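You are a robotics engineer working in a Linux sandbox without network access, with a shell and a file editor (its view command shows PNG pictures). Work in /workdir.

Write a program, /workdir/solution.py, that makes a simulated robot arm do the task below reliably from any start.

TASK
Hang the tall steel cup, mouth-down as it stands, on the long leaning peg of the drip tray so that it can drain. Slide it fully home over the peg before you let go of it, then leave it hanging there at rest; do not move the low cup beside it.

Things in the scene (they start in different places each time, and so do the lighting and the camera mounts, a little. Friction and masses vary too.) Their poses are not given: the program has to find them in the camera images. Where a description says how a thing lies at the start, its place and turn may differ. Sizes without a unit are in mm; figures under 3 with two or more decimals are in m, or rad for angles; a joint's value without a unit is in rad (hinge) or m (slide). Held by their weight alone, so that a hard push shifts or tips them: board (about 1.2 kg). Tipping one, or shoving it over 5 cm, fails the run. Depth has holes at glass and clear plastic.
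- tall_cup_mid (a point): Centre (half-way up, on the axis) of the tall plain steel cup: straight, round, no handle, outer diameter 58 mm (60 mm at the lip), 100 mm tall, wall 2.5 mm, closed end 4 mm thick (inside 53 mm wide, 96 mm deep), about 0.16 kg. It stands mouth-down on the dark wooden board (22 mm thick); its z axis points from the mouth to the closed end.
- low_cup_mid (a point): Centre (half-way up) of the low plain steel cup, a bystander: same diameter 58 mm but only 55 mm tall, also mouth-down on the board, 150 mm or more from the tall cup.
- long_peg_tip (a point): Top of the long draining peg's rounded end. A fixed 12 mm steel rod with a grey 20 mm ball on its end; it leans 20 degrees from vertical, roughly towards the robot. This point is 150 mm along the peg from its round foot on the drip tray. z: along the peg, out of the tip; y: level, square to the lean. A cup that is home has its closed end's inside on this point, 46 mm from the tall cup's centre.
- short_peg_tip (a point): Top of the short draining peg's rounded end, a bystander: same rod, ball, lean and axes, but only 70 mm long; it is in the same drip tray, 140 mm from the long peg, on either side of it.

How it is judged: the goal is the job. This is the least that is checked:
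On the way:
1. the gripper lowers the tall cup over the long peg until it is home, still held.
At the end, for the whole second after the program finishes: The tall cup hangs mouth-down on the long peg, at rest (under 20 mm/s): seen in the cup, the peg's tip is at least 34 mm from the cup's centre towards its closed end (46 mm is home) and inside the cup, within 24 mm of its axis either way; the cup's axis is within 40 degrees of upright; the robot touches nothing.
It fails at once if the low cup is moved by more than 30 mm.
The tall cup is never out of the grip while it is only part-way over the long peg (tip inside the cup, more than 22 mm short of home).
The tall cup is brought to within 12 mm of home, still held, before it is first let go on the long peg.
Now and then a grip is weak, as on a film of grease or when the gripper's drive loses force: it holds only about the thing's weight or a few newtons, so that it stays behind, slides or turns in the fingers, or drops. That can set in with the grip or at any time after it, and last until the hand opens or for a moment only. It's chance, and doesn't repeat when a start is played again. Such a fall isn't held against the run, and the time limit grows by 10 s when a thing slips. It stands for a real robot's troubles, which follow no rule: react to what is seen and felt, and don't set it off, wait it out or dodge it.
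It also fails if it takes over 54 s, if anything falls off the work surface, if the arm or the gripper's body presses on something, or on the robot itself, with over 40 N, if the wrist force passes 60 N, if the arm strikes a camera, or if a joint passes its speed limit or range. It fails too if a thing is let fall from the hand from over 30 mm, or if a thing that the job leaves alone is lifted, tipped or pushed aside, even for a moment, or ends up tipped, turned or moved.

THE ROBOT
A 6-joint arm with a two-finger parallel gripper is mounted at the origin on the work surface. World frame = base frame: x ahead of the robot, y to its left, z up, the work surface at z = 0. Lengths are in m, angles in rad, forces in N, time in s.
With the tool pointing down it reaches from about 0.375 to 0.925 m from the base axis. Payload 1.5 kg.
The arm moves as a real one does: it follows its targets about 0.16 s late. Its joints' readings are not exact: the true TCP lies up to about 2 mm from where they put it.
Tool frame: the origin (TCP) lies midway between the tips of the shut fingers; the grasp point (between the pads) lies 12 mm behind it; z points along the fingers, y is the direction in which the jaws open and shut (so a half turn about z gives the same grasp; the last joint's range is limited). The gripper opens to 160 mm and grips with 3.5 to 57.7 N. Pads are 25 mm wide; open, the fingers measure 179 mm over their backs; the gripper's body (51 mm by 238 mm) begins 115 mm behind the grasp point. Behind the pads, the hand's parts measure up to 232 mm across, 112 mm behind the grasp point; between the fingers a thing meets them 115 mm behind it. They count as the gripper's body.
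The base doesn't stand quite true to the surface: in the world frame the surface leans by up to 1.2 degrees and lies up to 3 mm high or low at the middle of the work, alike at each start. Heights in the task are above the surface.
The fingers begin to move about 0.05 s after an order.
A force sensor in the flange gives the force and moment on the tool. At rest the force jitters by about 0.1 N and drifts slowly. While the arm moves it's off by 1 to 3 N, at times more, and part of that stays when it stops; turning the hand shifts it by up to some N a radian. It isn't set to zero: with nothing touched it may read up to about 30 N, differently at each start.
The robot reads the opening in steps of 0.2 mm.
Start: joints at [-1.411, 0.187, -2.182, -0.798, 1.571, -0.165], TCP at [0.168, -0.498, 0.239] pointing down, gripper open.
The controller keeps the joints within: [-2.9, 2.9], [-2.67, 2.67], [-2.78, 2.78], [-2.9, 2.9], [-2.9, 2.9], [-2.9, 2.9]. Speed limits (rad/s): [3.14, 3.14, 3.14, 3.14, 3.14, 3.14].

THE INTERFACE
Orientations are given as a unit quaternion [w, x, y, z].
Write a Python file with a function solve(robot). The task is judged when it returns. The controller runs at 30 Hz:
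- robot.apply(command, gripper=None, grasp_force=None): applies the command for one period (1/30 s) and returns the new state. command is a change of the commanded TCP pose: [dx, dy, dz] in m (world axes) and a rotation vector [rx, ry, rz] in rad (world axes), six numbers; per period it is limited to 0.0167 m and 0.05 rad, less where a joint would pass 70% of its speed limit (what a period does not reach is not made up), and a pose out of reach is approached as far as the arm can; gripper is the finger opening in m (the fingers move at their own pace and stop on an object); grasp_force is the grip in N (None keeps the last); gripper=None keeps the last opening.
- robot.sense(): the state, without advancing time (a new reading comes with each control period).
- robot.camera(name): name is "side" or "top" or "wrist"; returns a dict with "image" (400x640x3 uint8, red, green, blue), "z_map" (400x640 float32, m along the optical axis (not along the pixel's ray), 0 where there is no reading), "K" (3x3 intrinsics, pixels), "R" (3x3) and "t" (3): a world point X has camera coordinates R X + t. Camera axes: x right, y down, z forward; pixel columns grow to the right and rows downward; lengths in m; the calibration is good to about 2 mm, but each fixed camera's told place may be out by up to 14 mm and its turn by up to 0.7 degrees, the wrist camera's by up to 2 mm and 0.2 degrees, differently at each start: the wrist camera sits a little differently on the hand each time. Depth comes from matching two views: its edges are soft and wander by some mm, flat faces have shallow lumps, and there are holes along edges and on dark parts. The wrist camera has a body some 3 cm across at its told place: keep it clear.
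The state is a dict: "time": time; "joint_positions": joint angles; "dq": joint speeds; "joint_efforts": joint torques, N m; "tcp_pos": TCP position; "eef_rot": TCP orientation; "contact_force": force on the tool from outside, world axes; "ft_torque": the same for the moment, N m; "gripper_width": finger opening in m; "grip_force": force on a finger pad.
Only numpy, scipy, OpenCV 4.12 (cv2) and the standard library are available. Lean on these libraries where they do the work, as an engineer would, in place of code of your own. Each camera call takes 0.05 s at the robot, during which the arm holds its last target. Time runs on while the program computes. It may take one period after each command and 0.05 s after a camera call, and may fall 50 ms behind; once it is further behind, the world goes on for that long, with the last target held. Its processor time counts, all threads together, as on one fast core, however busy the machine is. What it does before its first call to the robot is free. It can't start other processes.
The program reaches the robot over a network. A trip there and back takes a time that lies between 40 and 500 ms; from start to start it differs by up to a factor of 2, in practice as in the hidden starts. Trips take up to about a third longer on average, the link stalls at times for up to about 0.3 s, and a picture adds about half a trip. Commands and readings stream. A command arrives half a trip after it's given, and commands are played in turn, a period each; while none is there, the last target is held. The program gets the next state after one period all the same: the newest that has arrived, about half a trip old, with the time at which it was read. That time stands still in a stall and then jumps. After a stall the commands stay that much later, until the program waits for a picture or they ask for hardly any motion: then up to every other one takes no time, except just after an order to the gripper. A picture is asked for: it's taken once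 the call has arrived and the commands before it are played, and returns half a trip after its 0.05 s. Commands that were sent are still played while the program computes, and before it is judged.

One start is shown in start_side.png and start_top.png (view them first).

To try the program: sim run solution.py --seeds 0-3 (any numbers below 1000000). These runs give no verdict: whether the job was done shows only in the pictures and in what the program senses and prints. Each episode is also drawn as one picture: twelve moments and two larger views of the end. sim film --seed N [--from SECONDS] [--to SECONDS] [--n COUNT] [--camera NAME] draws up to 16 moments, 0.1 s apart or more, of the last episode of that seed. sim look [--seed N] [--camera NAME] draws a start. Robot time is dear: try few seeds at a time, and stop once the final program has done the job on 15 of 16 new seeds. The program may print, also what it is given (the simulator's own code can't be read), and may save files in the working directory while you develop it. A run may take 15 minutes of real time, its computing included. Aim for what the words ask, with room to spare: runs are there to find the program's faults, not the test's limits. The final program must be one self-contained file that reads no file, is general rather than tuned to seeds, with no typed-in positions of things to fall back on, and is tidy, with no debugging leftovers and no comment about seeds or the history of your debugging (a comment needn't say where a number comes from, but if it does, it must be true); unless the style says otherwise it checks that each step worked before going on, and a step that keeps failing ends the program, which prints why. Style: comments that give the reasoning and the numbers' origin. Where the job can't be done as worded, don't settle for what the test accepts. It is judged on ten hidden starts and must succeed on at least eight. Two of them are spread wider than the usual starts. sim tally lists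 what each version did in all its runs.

```bash
cd /workdir; ls -la; sim --help; nproc; python3 -V
```

View /workdir/start_side.png

View /workdir/start_top.png

```text
total 664
drwxr-xr-x  3 agent agent   4096 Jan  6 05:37 .
drwxr-xr-x 23 root  root    4096 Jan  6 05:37 ..
drwxr-xr-x  2 agent agent   4096 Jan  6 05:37 pics
-rw-r--r--  1 agent agent 346642 Jan  1  1970 start_side.png
-rw-r--r--  1 agent agent 316017 Jan  1  1970 start_top.png
usage: sim [-h] {run,look,film,tally} ...

positional arguments:
  {run,look,film,tally}

options:
  -h, --help            show this help message and exit
4
Python 3.13.15
```

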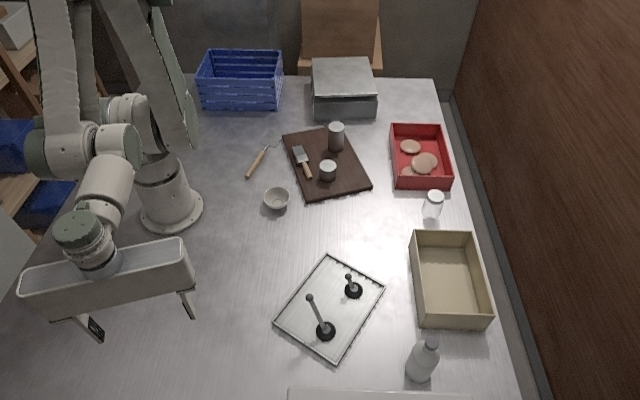

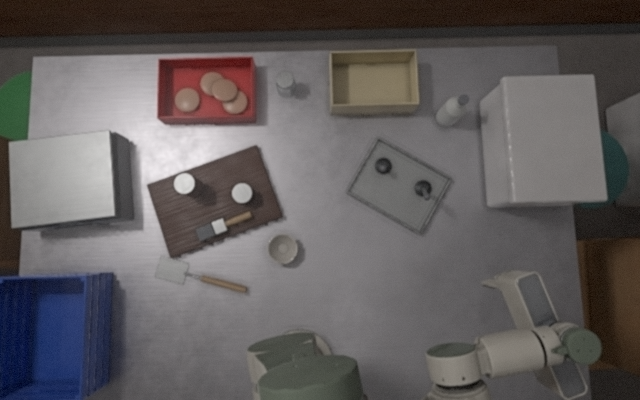

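```bash
cd /workdir; for c in run look film tally; do sim $c --help; done; ls pics; for s in 1 2 3 4 5 6; do sim look --seed $s --camera top; done; sim look --seed 1 --camera wrist; python3 -c "import matplotlib; print(1)"
```

```text
usage: sim run [-h] [--seeds SEEDS] [--film] program

positional arguments:
  program

options:
  -h, --help     show this help message and exit
  --seeds SEEDS
  --film
usage: sim look [-h] [--seed SEED] [--camera CAMERA]

options:
  -h, --help       show this help message and exit
  --seed SEED
  --camera CAMERA
usage: sim film [-h] [--seed SEED] [--from START] [--to STOP] [--n N]
                [--camera CAMERA]

options:
  -h, --help       show this help message and exit
  --seed SEED
  --from START
  --to STOP
  --n N
  --camera CAMERA
usage: sim tally [-h] [program]

positional arguments:
  program

options:
  -h, --help  show this help message and exit
picture: /workdir/pics/look_1.png
picture: /workdir/pics/look_2.png
picture: /workdir/pics/look_3.png
picture: /workdir/pics/look_4.png
picture: /workdir/pics/look_5.png
picture: /workdir/pics/look_6.png
picture: /workdir/pics/look_7.png
Traceback (most recent call last):
  File "<string>", line 1, in <module>
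    import matplotlib; print(1)
    ^^^^^^^^^^^^^^^^^
ModuleNotFoundError: No module named 'matplotlib'
```

```bash
cd /workdir; python3 -c "
import cv2,numpy as np
I=[cv2.imread(f'pics/look_{i}.png') for i in range(1,8)]
print([i.shape for i in I])
I.append(I[0]*0)
cv2.imwrite('m.png',np.vstack([np.hstack(I[i:i+2]) for i in range(0,8,2)]))"
```

View /workdir/m.png

```text
[(400, 640, 3), (400, 640, 3), (400, 640, 3), (400, 640, 3), (400, 640, 3), (400, 640, 3), (400, 640, 3)]
```

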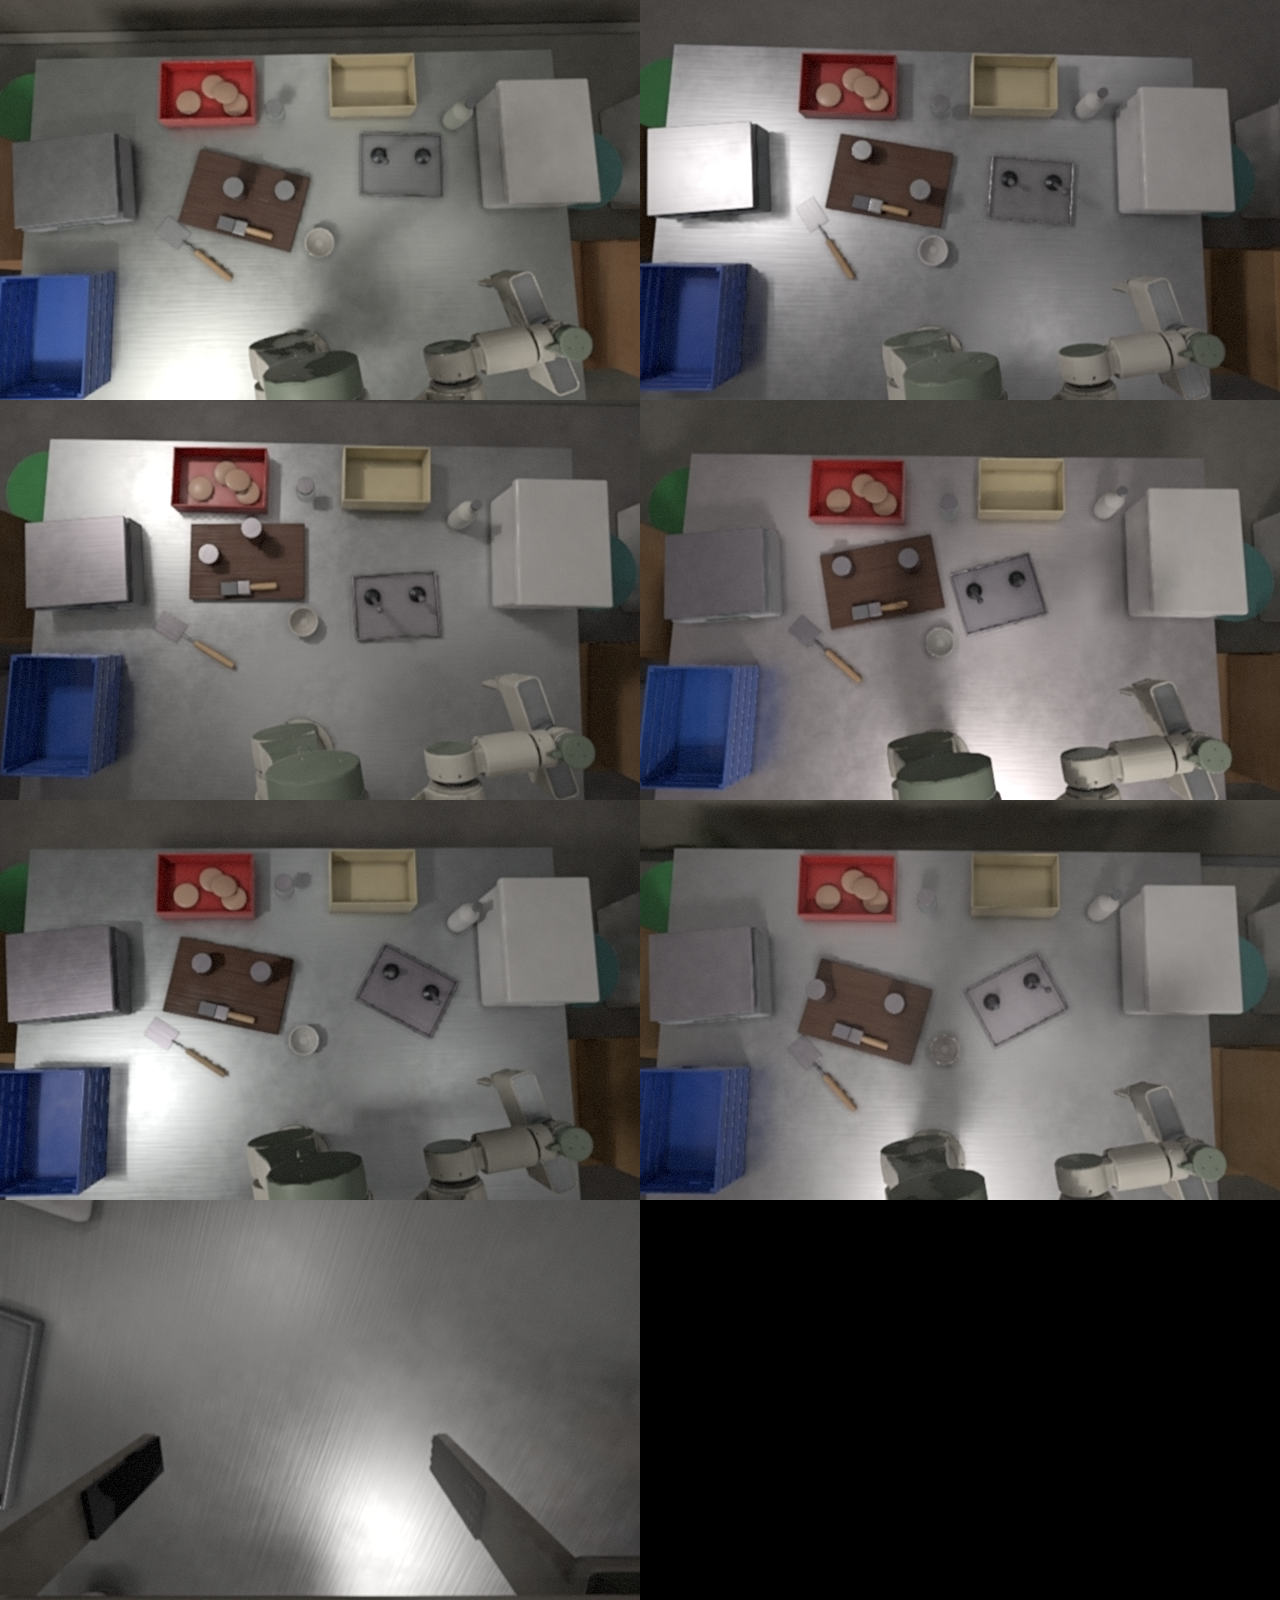

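```bash
cd /workdir; mkdir -p d; cat > probe.py <<'E'
import numpy as np, pickle, time
from scipy.spatial.transform import Rotation as Ro
def solve(robot):
    s=robot.sense(); print(s)
    out={}
    for n in ('top','side','wrist'):
        c=robot.camera(n); out[n]=c; print(n,robot.sense()['time'],c['K'],c['R'],-c['R'].T@c['t'])
    s=robot.sense(); out['s']=s
    R=Ro.from_quat(np.roll(s['eef_rot'],-1)).as_matrix(); c=out['wrist']
    print('tool',R,'cam in tool',R.T@(-c['R'].T@c['t']-s['tcp_pos']),R.T@c['R'].T)
    pickle.dump(out,open('d/p%d.pkl'%(time.time()*1000%1e8),'wb'))
E
sim run probe.py --seeds 0-1; ls d
```

```text
seed 0: ran (1.77 s)
  peaks (forces smoothed over 0.04 s; joint_speed as a share of its limit): {'wrist_N': 0.04, 'joint_speed': 0.0}
  printed:
    {'time': 0.0, 'joint_positions': array([-1.41115671,  0.18701555, -2.18157854, -0.79182788,  1.57087344,
           -0.16520551]), 'dq': array([ 0.00116895, -0.00049432, -0.00140596, -0.00013705, -0.00090218,
            0.00044749]), 'joint_efforts': array([-1.73856408e-01, -3.40160402e+01,  2.17812808e+01, -5.03503870e+00,
           -1.90465105e-02,  7.37975083e-03]), 'tcp_pos': array([ 0.16730735, -0.4958956 ,  0.23725984]), 'eef_rot': array([-0.00214372,  0.81214224, -0.58345186, -0.00207745]), 'contact_force': array([ 2.21545137,  4.03704296, -6.74794548]), 'ft_torque': array([ 0.13334576, -0.01174442,  0.03782764]), 'grip_force': 0.0, 'gripper_width': 0.159997}
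    top 0.1083 [[413.37657948   0.         313.6934169 ]
     [  0.         413.37657948 194.06477016]
     [  0.           0.           1.        ]] [[-0.01301841 -0.99989481 -0.00639512]
     [-0.99304678  0.01367707 -0.11692315]
     [ 0.11699832  0.0048285  -0.99312038]] [ 0.35930005 -0.06681207  1.26995926]
    side 0.25 [[389.90847095   0.         320.37424085]
     [  0.         389.90847095 199.0914735 ]
     [  0.           0.           1.        ]] [[ 0.99859223  0.05299767  0.0021932 ]
     [ 0.04017711 -0.72873461 -0.68361661]
     [-0.03463183  0.68274235 -0.72983801]] [ 0.5250403  -0.83369153  0.96056327]
    wrist 0.4417 [[355.95630854   0.         323.41812891]
     [  0.         355.95630854 203.1129787 ]
     [  0.           0.           1.        ]] [[-9.47673100e-01 -3.19242082e-01 -4.35125248e-04]
     [-3.07768858e-01  9.13250903e-01  2.66929051e-01]
     [-8.48176074e-02  2.53095399e-01 -9.63716085e-01]] [ 0.17921716 -0.58061153  0.43628377]
    tool [[ 3.19164689e-01 -9.47698882e-01 -8.54823396e-04]
     [-9.47681560e-01 -3.19164110e-01  5.82516113e-03]
     [-5.79332764e-03 -1.04908537e-03 -9.99982668e-01]] cam in tool [ 0.08289538  0.01554384 -0.19948564] [[ 7.85649307e-05 -9.65246400e-01 -2.61341505e-01]
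     [ 9.99999808e-01 -8.47404417e-05  6.13604495e-04]
     [-6.14425724e-04 -2.61341503e-01  9.65246208e-01]]
seed 1: ran (1.76 s)
  peaks (forces smoothed over 0.04 s; joint_speed as a share of its limit): {'wrist_N': 0.04, 'joint_speed': 0.0}
  printed:
    {'time': 0.0, 'joint_positions': array([-1.4111539 ,  0.18701813, -2.18158247, -0.79183069,  1.57087424,
           -0.16519806]), 'dq': array([ 4.37389965e-05,  2.98875079e-04, -1.16597384e-03,  4.72439916e-04,
            2.22893627e-03,  1.86725261e-03]), 'joint_efforts': array([-1.69850009e-01, -3.40402669e+01,  2.17904248e+01, -5.03229500e+00,
            1.36921001e-03,  1.71943340e-02]), 'tcp_pos': array([ 0.16730873, -0.4958936 ,  0.23725736]), 'eef_rot': array([-0.0021453 ,  0.81214088, -0.58345374, -0.00207848]), 'contact_force': array([ 0.5401107 , -4.00623975, -1.74430144]), 'ft_torque': array([0.01823685, 0.00492545, 0.01056274]), 'grip_force': 0.0, 'gripper_width': 0.159997}
    top 0.1083 [[413.37657948   0.         313.6934169 ]
     [  0.         413.37657948 194.06477016]
     [  0.           0.           1.        ]] [[-0.019746   -0.99967267 -0.01626817]
     [-0.99171755  0.02164909 -0.12660021]
     [ 0.12691096  0.01363358 -0.99182041]] [ 0.33187726 -0.05333311  1.28472896]
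    side 0.275 [[389.90847095   0.         320.37424085]
     [  0.         389.90847095 199.0914735 ]
     [  0.           0.           1.        ]] [[ 0.99950296  0.02393723 -0.02051435]
     [ 0.00394815 -0.74065529 -0.67187361]
     [-0.03127686  0.67145867 -0.74038167]] [ 0.52480657 -0.82031303  0.97604613]
    wrist 0.4333 [[355.95630854   0.         323.41812891]
     [  0.         355.95630854 203.1129787 ]
     [  0.           0.           1.        ]] [[-9.47672866e-01 -3.19242775e-01 -4.35432410e-04]
     [-3.07769463e-01  9.13250232e-01  2.66930650e-01]
     [-8.48180227e-02  2.53096947e-01 -9.63715642e-01]] [ 0.17921613 -0.58061128  0.43628234]
    tool [[ 3.19168223e-01 -9.47697696e-01 -8.50413834e-04]
     [-9.47680365e-01 -3.19167616e-01  5.82743225e-03]
     [-5.79406867e-03 -1.05401071e-03 -9.99982659e-01]] cam in tool [ 0.08289569  0.01554402 -0.19948596] [[ 7.55677444e-05 -9.65246160e-01 -2.61342390e-01]
     [ 9.99999806e-01 -8.88364492e-05  6.17262172e-04]
     [-6.19026671e-04 -2.61342386e-01  9.65245966e-01]]
2 run
p13900691.pkl
p13901400.pkl
```

```bash
cd /workdir; cat > viz.py <<'E'
import numpy as np,cv2,pickle,glob
def cloud(c):
    z=c['z_map'];K=c['K'];v,u=np.mgrid[:400,:640]
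    P=np.dstack([(u-K[0,2])/K[0,0]*z,(v-K[1,2])/K[1,1]*z,z])
    return (P-c['t'])@c['R']
def hm(c,lo=-.02,hi=.2):
    P=cloud(c);h=cv2.applyColorMap((np.clip((P[...,2]-lo)/(hi-lo),0,1)*255).astype('u1'),cv2.COLORMAP_TURBO);h[c['z_map']==0]=0
    return np.hstack([c['image'][...,::-1],h])
E
python3 -c "
from viz import *
o=pickle.load(open(sorted(glob.glob('d/p*'))[0],'rb'))
cv2.imwrite('m.png',cv2.resize(np.vstack([hm(o[n]) for n in ('top','side','wrist')]),None,fx=1.4,fy=1.4))"
```

View /workdir/m.png

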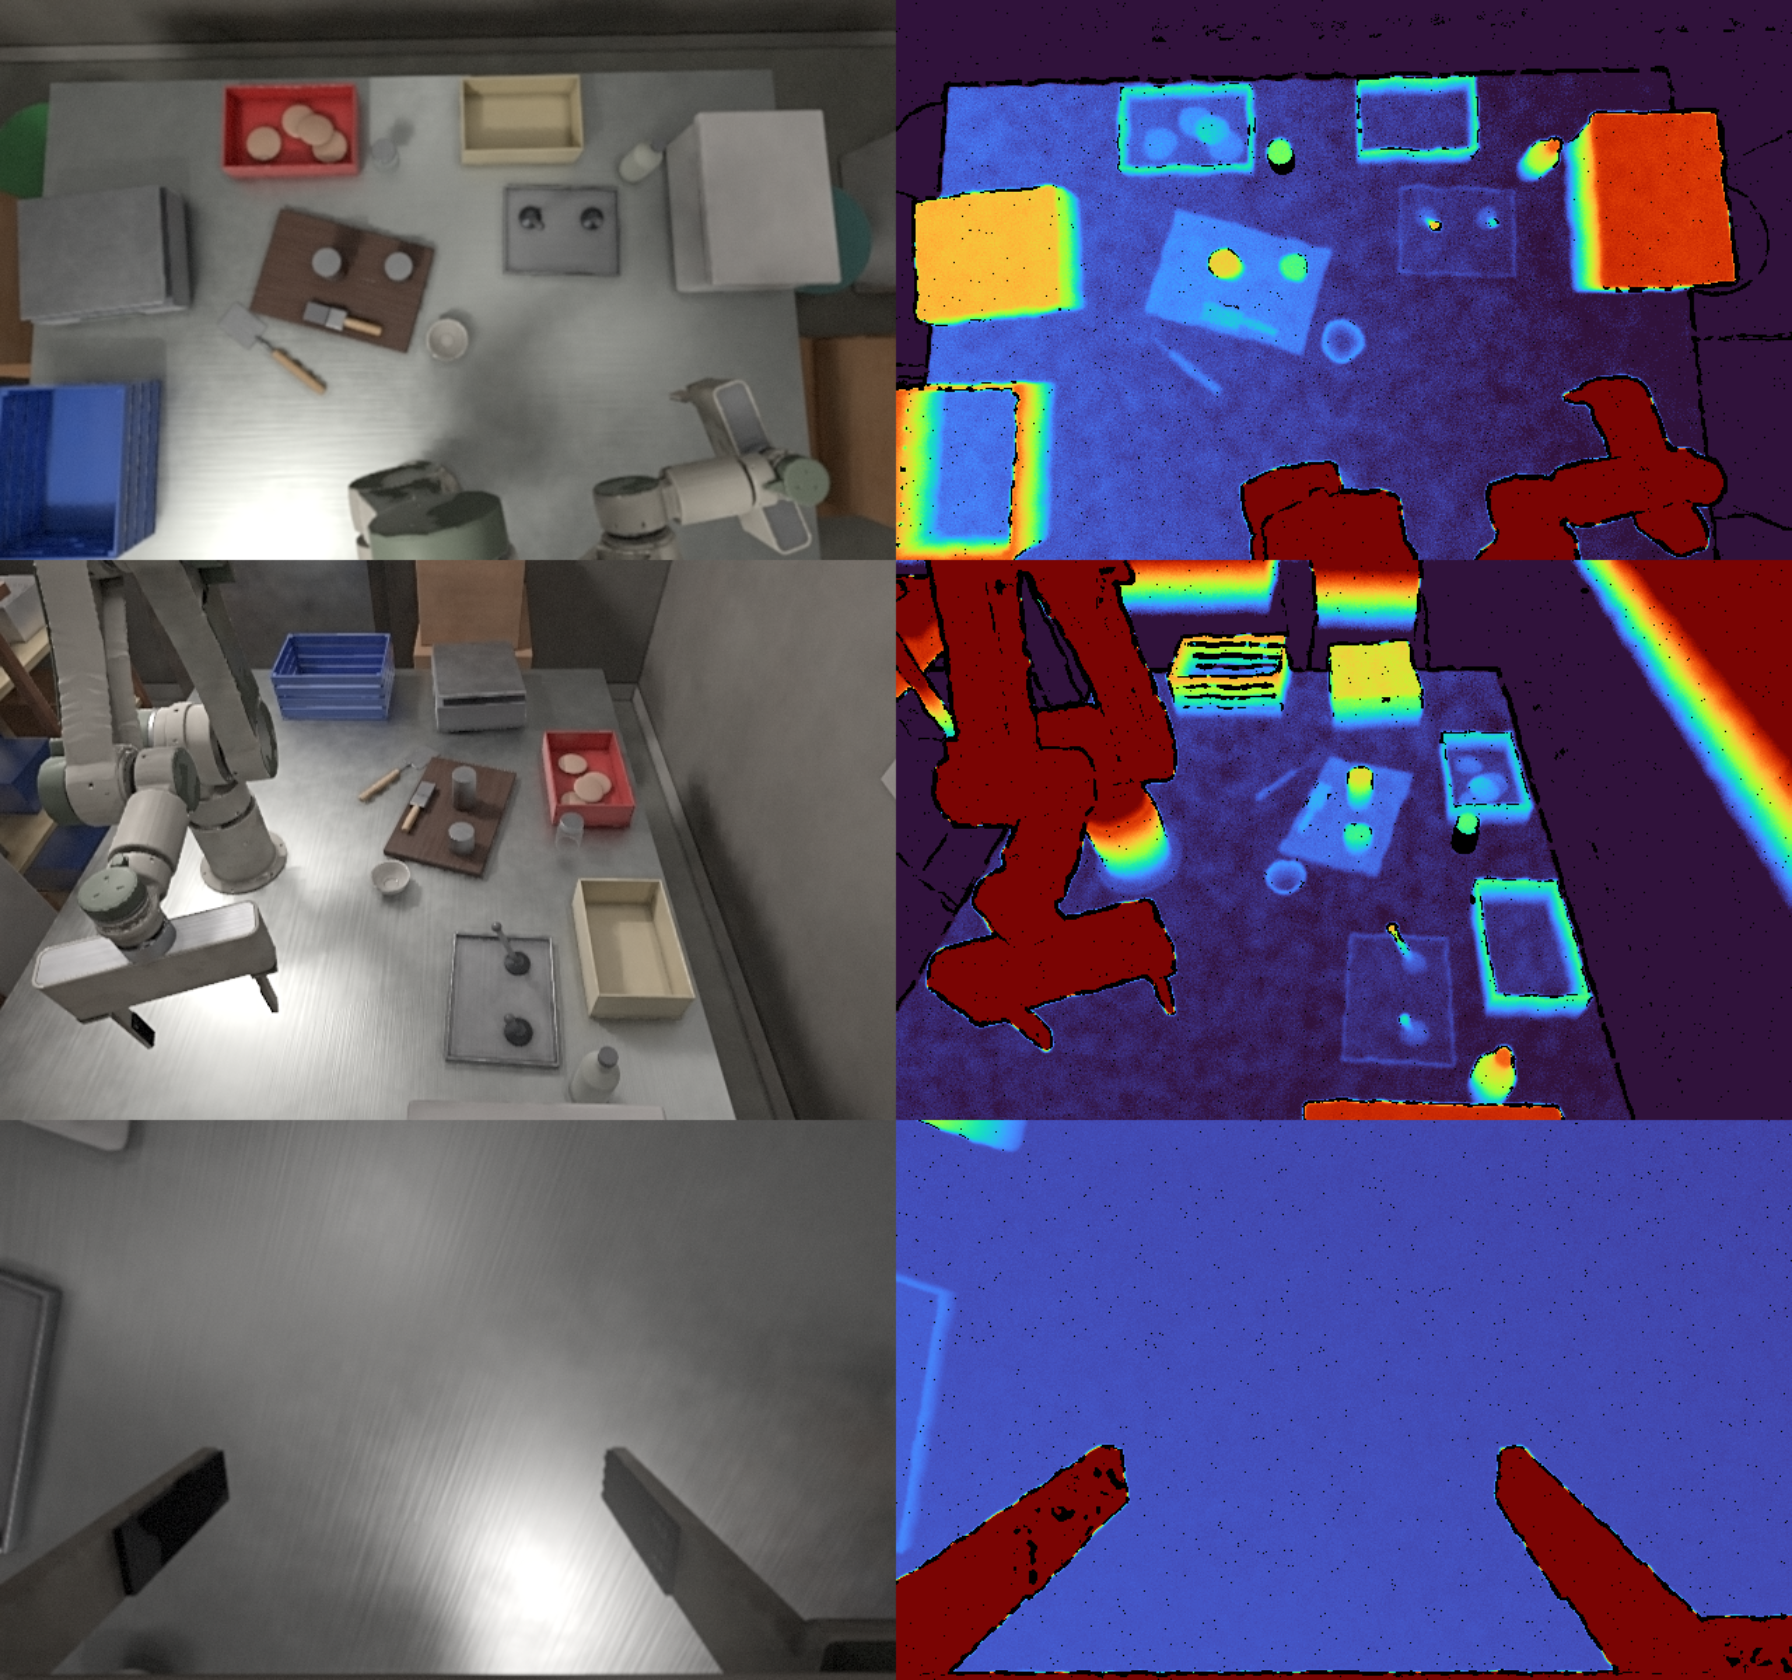

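```bash
cd /workdir; cat > base.py <<'E'
import cv2
import numpy as np
from scipy.optimize import least_squares
from scipy.spatial import cKDTree
from scipy.spatial.transform import Rotation
cv2.setNumThreads(1)
DT=1/30
UP=np.array([0,0,1.])
def unit(v): return v/np.linalg.norm(v)
def cloud(c):
    z=c['z_map'];K=c['K'];v,u=np.mgrid[:400,:640]
    P=np.dstack([(u-K[0,2])/K[0,0]*z,(v-K[1,2])/K[1,1]*z,z])
    return (P-c['t'])@c['R']
def table(P,ok):
    Q=P[::6,::6][ok[::6,::6]]
    Q=Q[(Q[:,0]>.15)&(Q[:,0]<.9)&(abs(Q[:,1])<.65)&(abs(Q[:,2])<.06)]
    A=np.c_[Q[:,:2],np.ones(len(Q))]
    w=np.array([0,0,np.median(Q[:,2])])
    for tol in (.03,.015,.008,.005,.005):
        k=abs(A@w-Q[:,2])<tol; w=np.linalg.lstsq(A[k],Q[k,2],rcond=None)[0]
    return w
def blobs(c,thr=.095):
    P=cloud(c);ok=c['z_map']>0;w=table(P,ok)
    H=P[...,2]-P[...,:2]@w[:2]-w[2]
    m=ok&(H>thr)&(P[...,0]>.2)&(P[...,0]<1)&(abs(P[...,1])<.7)
    n,L=cv2.connectedComponents(m.astype('u1'))
    out=[]
    S=np.c_[P[ok][:,:2],H[ok]]
    for i in range(1,n):
        k=L==i; h=np.percentile(H[k],90)
        if h>.2: continue
        k&=H>h-.015
        xy=np.median(P[k][:,:2],0); r=np.percentile(np.linalg.norm(P[k][:,:2]-xy,axis=1),90)
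        if r>.05: continue
        d=np.linalg.norm(S[:,:2]-xy,axis=1)
        ring=S[(d>.045)&(d<.07),2]
        out.append((xy,h,r,k.sum(),np.percentile(ring,[25,50,90])))
    return w,out
def frame(z,x):
    z=unit(z);y=unit(np.cross(z,x));return np.c_[np.cross(y,z),y,z]
class Arm:
    def __init__(s,r):
        s.r=r;s.s=r.sense();s.p,s.R=s.pose()
    def pose(s): return np.array(s.s['tcp_pos']),Rotation.from_quat(s.s['eef_rot'],scalar_first=True).as_matrix()
    def move(s,p,R,v=.35):
        d=p-s.p;w=Rotation.from_matrix(R@s.R.T).as_rotvec()
        T=max(1.6*np.linalg.norm(d)/v,1.6*np.linalg.norm(w)/1.2,.4);n=int(T/DT)+1
        u=np.diff(.5-.5*np.cos(np.linspace(0,np.pi,n+1)))
        for a in u:s.s=s.r.apply(np.r_[d*a,w*a])
        s.p,s.R=p,R
    def wait(s,t,**k):
        for i in range(int(t/DT)): s.s=s.r.apply(np.zeros(6),**k)
E
cat > rec.py <<'E'
import pickle,time,numpy as np
class Rec:
    def __init__(s,r): s.r=r;s.S=[];s.C=[]
    def sense(s): return s.r.sense()
    def apply(s,c,gripper=None,grasp_force=None):
        st=s.r.apply(c,gripper=gripper,grasp_force=grasp_force);s.S.append((np.array(c),gripper,st));return st
    def camera(s,n):
        c=s.r.camera(n);s.C.append((n,dict(c),s.r.sense()));return c
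    def save(s):
        f='/workdir/d/r%d.pkl'%(time.time()*1000%1e9);pickle.dump((s.S,s.C),open(f,'wb'));print('LOG',f)
E
python3 -c "
from base import *
import pickle,glob
np.set_printoptions(precision=3,suppress=True)
for f in sorted(glob.glob('d/p*')):
  o=pickle.load(open(f,'rb'))
  for n in ('top','side'):
    w,b=blobs(o[n]);print(n,w)
    for x in b:print('  ',x)
"
```

```text
top [ 0.     0.018 -0.008]
   (array([ 0.723, -0.481]), np.float64(0.16619041459726208), np.float64(0.013958651326984987), np.int64(73), array([-0.002,  0.   ,  0.005]))
   (array([ 0.572, -0.24 ]), np.float64(0.14215638013077103), np.float64(0.006358373293226165), np.int64(16), array([0.001, 0.004, 0.011]))
   (array([0.504, 0.191]), np.float64(0.12422870326109463), np.float64(0.026281738442097042), np.int64(289), array([0.021, 0.023, 0.027]))
   (array([0.441, 0.529]), np.float64(0.09513047885829166), np.float64(0.0), np.int64(1), array([-0.001,  0.004,  0.123]))
   (array([0.24, 0.58]), np.float64(0.14392050827441805), np.float64(0.03363156000768994), np.int64(153), array([-0.   ,  0.002,  0.109]))
side [-0.001  0.006 -0.013]
   (array([0.248, 0.567]), np.float64(0.14331247365838468), np.float64(0.04184603456475241), np.int64(99), array([-0.001,  0.005,  0.106]))
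   (array([0.501, 0.508]), np.float64(0.09670352025352438), np.float64(0.0), np.int64(1), array([0.002, 0.055, 0.122]))
   (array([0.509, 0.51 ]), np.float64(0.09549188904387318), np.float64(0.0), np.int64(1), array([0.004, 0.062, 0.123]))
   (array([0.519, 0.163]), np.float64(0.12557993542830675), np.float64(0.029098828255241245), np.int64(166), array([0.02 , 0.021, 0.027]))
   (array([ 0.58 , -0.267]), np.float64(0.14060978897789903), np.float64(0.0061124356560172954), np.int64(17), array([0.002, 0.004, 0.015]))
   (array([ 0.736, -0.511]), np.float64(0.16829680580266915), np.float64(0.012353000817161303), np.int64(124), array([-0.002, -0.   ,  0.01 ]))
top [-0.     0.01   0.007]
   (array([ 0.714, -0.485]), np.float64(0.1657899257489783), np.float64(0.013856629473581432), np.int64(63), array([-0.003, -0.   ,  0.004]))
   (array([0.537, 0.24 ]), np.float64(0.12350005598295594), np.float64(0.024574633426340014), np.int64(267), array([0.02 , 0.022, 0.026]))
   (array([ 0.47, -0.25]), np.float64(0.14201901663931818), np.float64(0.006618311302881932), np.int64(15), array([0.002, 0.005, 0.012]))
side [-0.006  0.013  0.001]
   (array([0.442, 0.513]), np.float64(0.09645728115933741), np.float64(0.0), np.int64(1), array([0.001, 0.015, 0.12 ]))
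   (array([0.617, 0.532]), np.float64(0.09622707759667673), np.float64(0.0), np.int64(1), array([0.003, 0.066, 0.123]))
   (array([0.524, 0.23 ]), np.float64(0.12116513616752954), np.float64(0.02999564190180102), np.int64(137), array([0.02 , 0.022, 0.026]))
   (array([ 0.462, -0.255]), np.float64(0.14207083967148504), np.float64(0.009310259257564324), np.int64(23), array([0.003, 0.005, 0.015]))
   (array([ 0.708, -0.491]), np.float64(0.1680136433338535), np.float64(0.012590374463446064), np.int64(132), array([-0.002, -0.   ,  0.008]))
```

```bash
cd /workdir; cat base.py rec.py > probe.py; cat >> probe.py <<'E'
def solve(robot):
    robot=Rec(robot);a=Arm(robot)
    w,b=blobs(robot.camera('top'));robot.camera('side')
    peg=[x for x in b if x[2]<.011 and .12<x[1]<.158 and x[4][2]<.03][0][0]
    cup=[x for x in b if .02<x[2]<.035 and .11<x[1]<.135 and .012<x[4][1]<.03][0][0]
    for xy,z in ((peg,.24),(cup,.22)):
        R=frame(-UP,np.r_[xy,0])
        a.move(np.r_[xy,z],R);a.wait(.8);robot.camera('wrist');print(a.s['time'],a.pose()[0]-a.p,a.s['joint_positions'])
    # free-air poses to identify the arm
    a.move(np.array([.45,0,.3]),frame(np.array([.5,.1,-1]),np.array([1,.5,0])))
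    a.move(np.array([.6,-.1,.3]),frame(np.array([-.2,-.6,-1]),np.array([1,-1,0])));a.wait(.8)
    print(a.pose()[0]-a.p)
    robot.save()
E
sim run probe.py --seeds 2-3
python3 -c "
from viz import *
I=[]
for f in sorted(glob.glob('d/r*')):
  S,C=pickle.load(open(f,'rb'))
  I+=[hm(c) for n,c,s in C if n=='wrist']
cv2.imwrite('m.png',np.vstack(I))"
```

View /workdir/m.png

```text
seed 2: ran (10.74 s, 0.07 s of it while the program computed)
  peaks (forces smoothed over 0.04 s; joint_speed as a share of its limit): {'wrist_N': 1.65, 'joint_speed': 0.39}
  printed:
    2.8833 [ 7.85004828e-05 -1.74092019e-03  1.25312623e-03] [-0.76851048  0.38343518 -1.88412984 -0.70269855  1.57047798 -0.13977559]
    5.7 [ 0.0001946  -0.00180262  0.00123701] [-0.09835699  0.19368715 -2.25528724 -0.88412034  1.57077266 -0.17342649]
    [ 0.00011076 -0.00156223  0.00105397]
    LOG /workdir/d/r214018510.pkl
seed 3: ran (11.32 s, 0.12 s of it while the program computed)
  peaks (forces smoothed over 0.04 s; joint_speed as a share of its limit): {'wrist_N': 1.46, 'joint_speed': 0.39}
  printed:
    2.9333 [ 0.00011645 -0.00177472  0.00125271] [-0.65875999  0.09749691 -2.28756914 -0.82024637  1.57077416 -0.18137209]
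    5.8917 [ 0.0002042  -0.00179657  0.00139172] [ 0.08582729  0.50009211 -1.76336061 -0.69879089  1.57044104 -0.13104181]
    [ 7.83945627e-05 -1.52028148e-03  9.82336226e-04]
    LOG /workdir/d/r214018923.pkl
seed 2 drawn, picture: /workdir/pics/film_4_2.png
seed 3 drawn, picture: /workdir/pics/film_4_3.png
2 run
```

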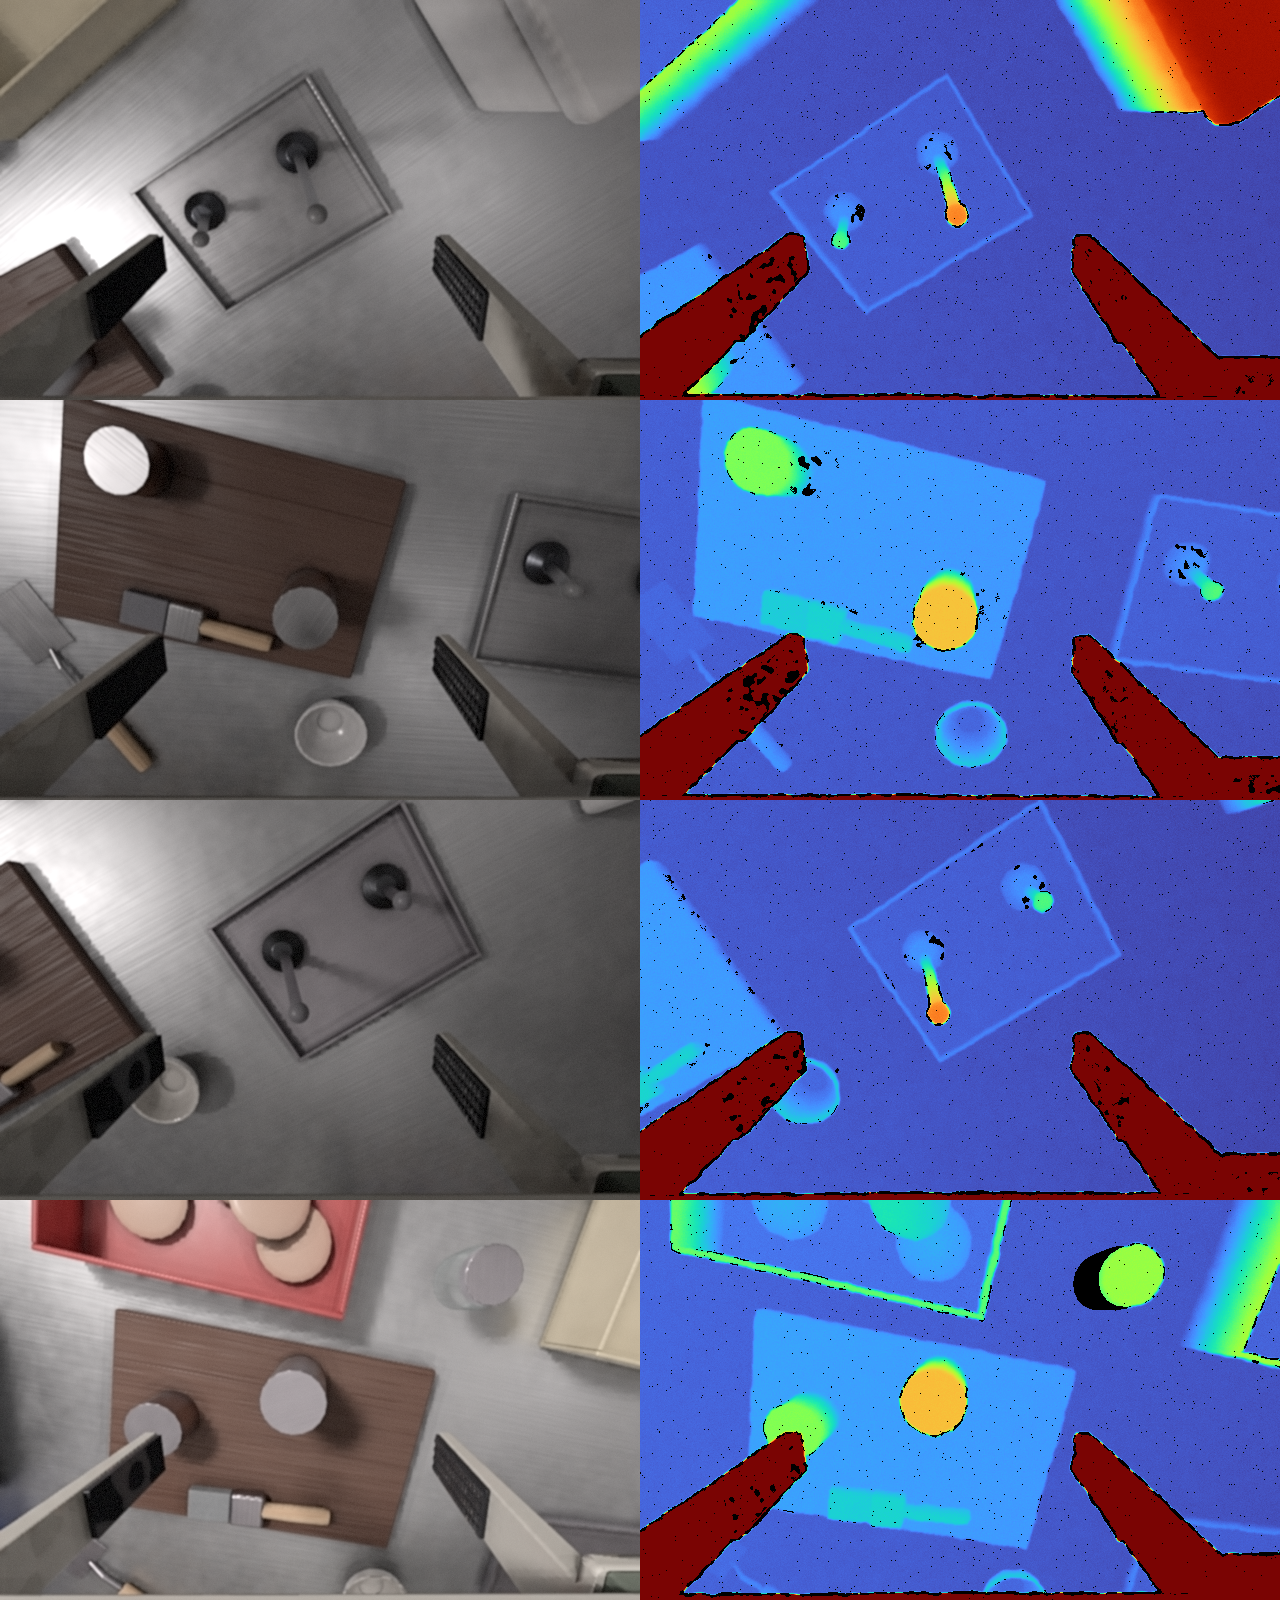

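```bash
cd /workdir; cat > kin.py <<'E'
from base import *
import pickle,glob
np.set_printoptions(precision=4,suppress=True,linewidth=150)
Q=[];P=[];R=[]
for f in sorted(glob.glob('d/r*')):
  S,C=pickle.load(open(f,'rb'))
  for c,g,s in S[::4]: Q.append(s['joint_positions']);P.append(s['tcp_pos']);R.append(s['eef_rot'])
Q=np.array(Q);P=np.array(P);R=Rotation.from_quat(R,scalar_first=True)
import itertools
def rot(ax,q): return Rotation.from_rotvec(np.outer(q,ax))
X,Y,Z=np.eye(3)
best=[]
for s2,a5,a6 in itertools.product((1,-1),(X,-X,Z,-Z),(X,-X,Y,-Y,Z,-Z)):
  ax=[Z,s2*Y,-s2*Y,s2*Y,a5,a6];F=[Rotation.identity(len(Q))]
  for i in range(6):F.append(F[-1]*rot(ax[i],Q[:,i]))
  E=F[-1].inv()*R;e=(E*E.mean().inv()).magnitude().max()
  if e<.01:
    A=np.concatenate([f.as_matrix() for f in F],2).reshape(-1,21)
    keep=[2,3,4,5,6,8,9,11,12,14,15,16,17,18,19,20]
    for keep in ([2,3,4,6,8,9,11,12,14,18,19,20],):
      w=np.linalg.lstsq(A[:,keep],P.ravel(),rcond=None)[0];W=np.zeros(21);W[keep]=w
      print(ax,e,E.mean().as_matrix(),W.reshape(7,3),abs(A@W-P.ravel()).max(),sep='\n')
print(Q.min(0),Q.max(0))
S,C=pickle.load(open(f,'rb'))
cum=np.cumsum([c[:3] for c,g,s in S],0)+S[0][2]['tcp_pos']
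for i in list(range(0,200,5)): print(i,S[i][2]['time'],(S[i][2]['tcp_pos']-cum[i])*1e3,S[i][2]['contact_force'])
E
python3 kin.py
```

View /workdir/pics/film_4_2.png

```text
[array([0., 0., 1.]), array([0., 1., 0.]), array([-0., -1., -0.]), array([0., 1., 0.]), array([0., 0., 1.]), array([-0., -1., -0.])]
8.688869536365456e-16
[[-0. -1. -0.]
 [-0.  0. -1.]
 [ 1. -0. -0.]]
[[ 0.      0.      0.3396]
 [ 0.      0.0863  0.    ]
 [ 0.      0.      0.4205]
 [ 0.      0.      0.3339]
 [-0.      0.      0.2065]
 [ 0.      0.      0.    ]
 [ 0.     -0.2752  0.    ]]
9.43689570931383e-16
[-1.4112 -0.0626 -2.7214 -1.522   1.022  -0.7814] [ 0.086   0.5004 -1.7395 -0.3803  1.8043  0.6889]
0 0.4083 [-0.2315 -0.2399 -0.0024] [1.9314 0.1135 0.4065]
5 0.5667 [-8.2611 -8.5284  0.0007] [1.6628 0.0153 0.2412]
10 0.7417 [-21.3673 -23.5285   0.9684] [ 1.0533 -0.9533  0.1838]
15 0.9 [-35.1099 -37.8465   0.7419] [ 1.1834 -0.0031 -0.4256]
20 1.075 [-43.5916 -47.1032   0.9291] [ 0.904  -0.4488 -0.5489]
25 1.2417 [-49.3802 -53.4136   1.1279] [1.3204 0.093  1.1577]
30 1.4 [-52.7944 -57.1097   1.2844] [ 1.2396 -0.3875 -0.2642]
35 1.5583 [-51.7891 -56.0517   1.4145] [ 0.6695 -0.5883 -0.4509]
40 1.725 [-44.7195 -47.781    1.3671] [ 1.9172 -0.1729  1.0141]
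45 1.9083 [-30.4616 -32.6879   1.8288] [ 1.1766  0.1338 -0.6103]
50 2.0667 [-17.9242 -19.4393   1.9469] [0.1874 0.5747 0.3731]
55 2.2333 [-4.4986 -5.4279  1.8675] [0.9233 1.061  0.4003]
60 2.3917 [-0.6363 -2.0019  1.4167] [0.1844 0.3568 0.3199]
65 2.5667 [-0.2655 -2.026   1.2628] [ 0.3001  0.2317 -0.1527]
70 2.7417 [-0.0566 -1.9402  1.2399] [ 0.2496  0.0764 -0.1839]
75 2.9 [ 0.0861 -1.7636  1.2147] [0.4437 0.1363 0.0753]
80 3.2333 [-2.2686 -5.6386  1.4279] [ 0.1078 -0.1921 -0.1761]
85 3.3917 [-10.866  -19.5151   2.1258] [-0.4009 -0.844  -0.0666]
90 3.5583 [-20.7009 -35.0439   2.7235] [-0.5757 -0.1043  0.2703]
95 3.7333 [-27.828  -47.2262   3.539 ] [ 0.1571 -0.4338  0.8118]
100 3.8917 [-35.0721 -59.1776   4.1407] [-0.1509  0.0405  0.1561]
105 4.0583 [-39.0113 -65.8147   4.4274] [ 0.1709 -1.2003  0.8065]
110 4.225 [-39.8543 -68.1416   4.7634] [ 0.7294 -0.0302  0.0616]
115 4.4 [-37.1531 -63.2137   4.0342] [ 0.2429 -0.0102  0.5007]
120 4.5667 [-33.3336 -56.3414   3.1484] [-0.3606  0.7565  0.4927]
125 4.7333 [-27.2735 -45.6251   1.9746] [-0.1031  0.5971 -0.418 ]
130 4.9 [-19.3612 -31.8362   0.6265] [-0.8788  0.7816 -0.449 ]
135 5.0667 [-10.0913 -15.9561  -0.7378] [ 0.6098 -0.1774  0.2991]
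140 5.225 [-2.6809 -4.2069 -0.7382] [-0.4601 -0.0708 -0.186 ]
145 5.4 [-0.3635 -2.2365  0.709 ] [-0.7615 -0.1551  0.0929]
150 5.5667 [-0.059 -2.214  1.012] [-0.7361 -0.0779 -0.1481]
155 5.7333 [ 0.1583 -1.9746  1.2711] [-0.736  -0.1692  0.2384]
160 5.8917 [ 0.1965 -1.759   1.3534] [-0.6134  0.0781 -0.2049]
165 6.2083 [ 9.3704  4.7821 -2.3074] [-0.5049 -0.3641  0.0732]
170 6.3833 [ 28.6317  19.4098 -10.4451] [ 0.5357  0.8984 -0.6703]
175 6.5417 [ 48.5627  32.973  -17.2856] [ 0.5796  0.9394 -0.5886]
180 6.7167 [ 58.0647  38.9141 -19.6231] [ 0.079   0.9628 -0.5701]
185 6.8833 [ 57.7655  38.0855 -18.5536] [-0.4799  0.07   -1.1573]
190 7.0417 [ 49.0474  31.5991 -14.8559] [-0.7075 -1.3333 -0.5769]
195 7.2167 [28.0122 16.7813 -6.7368] [-1.3435 -0.8686 -1.1464]
```

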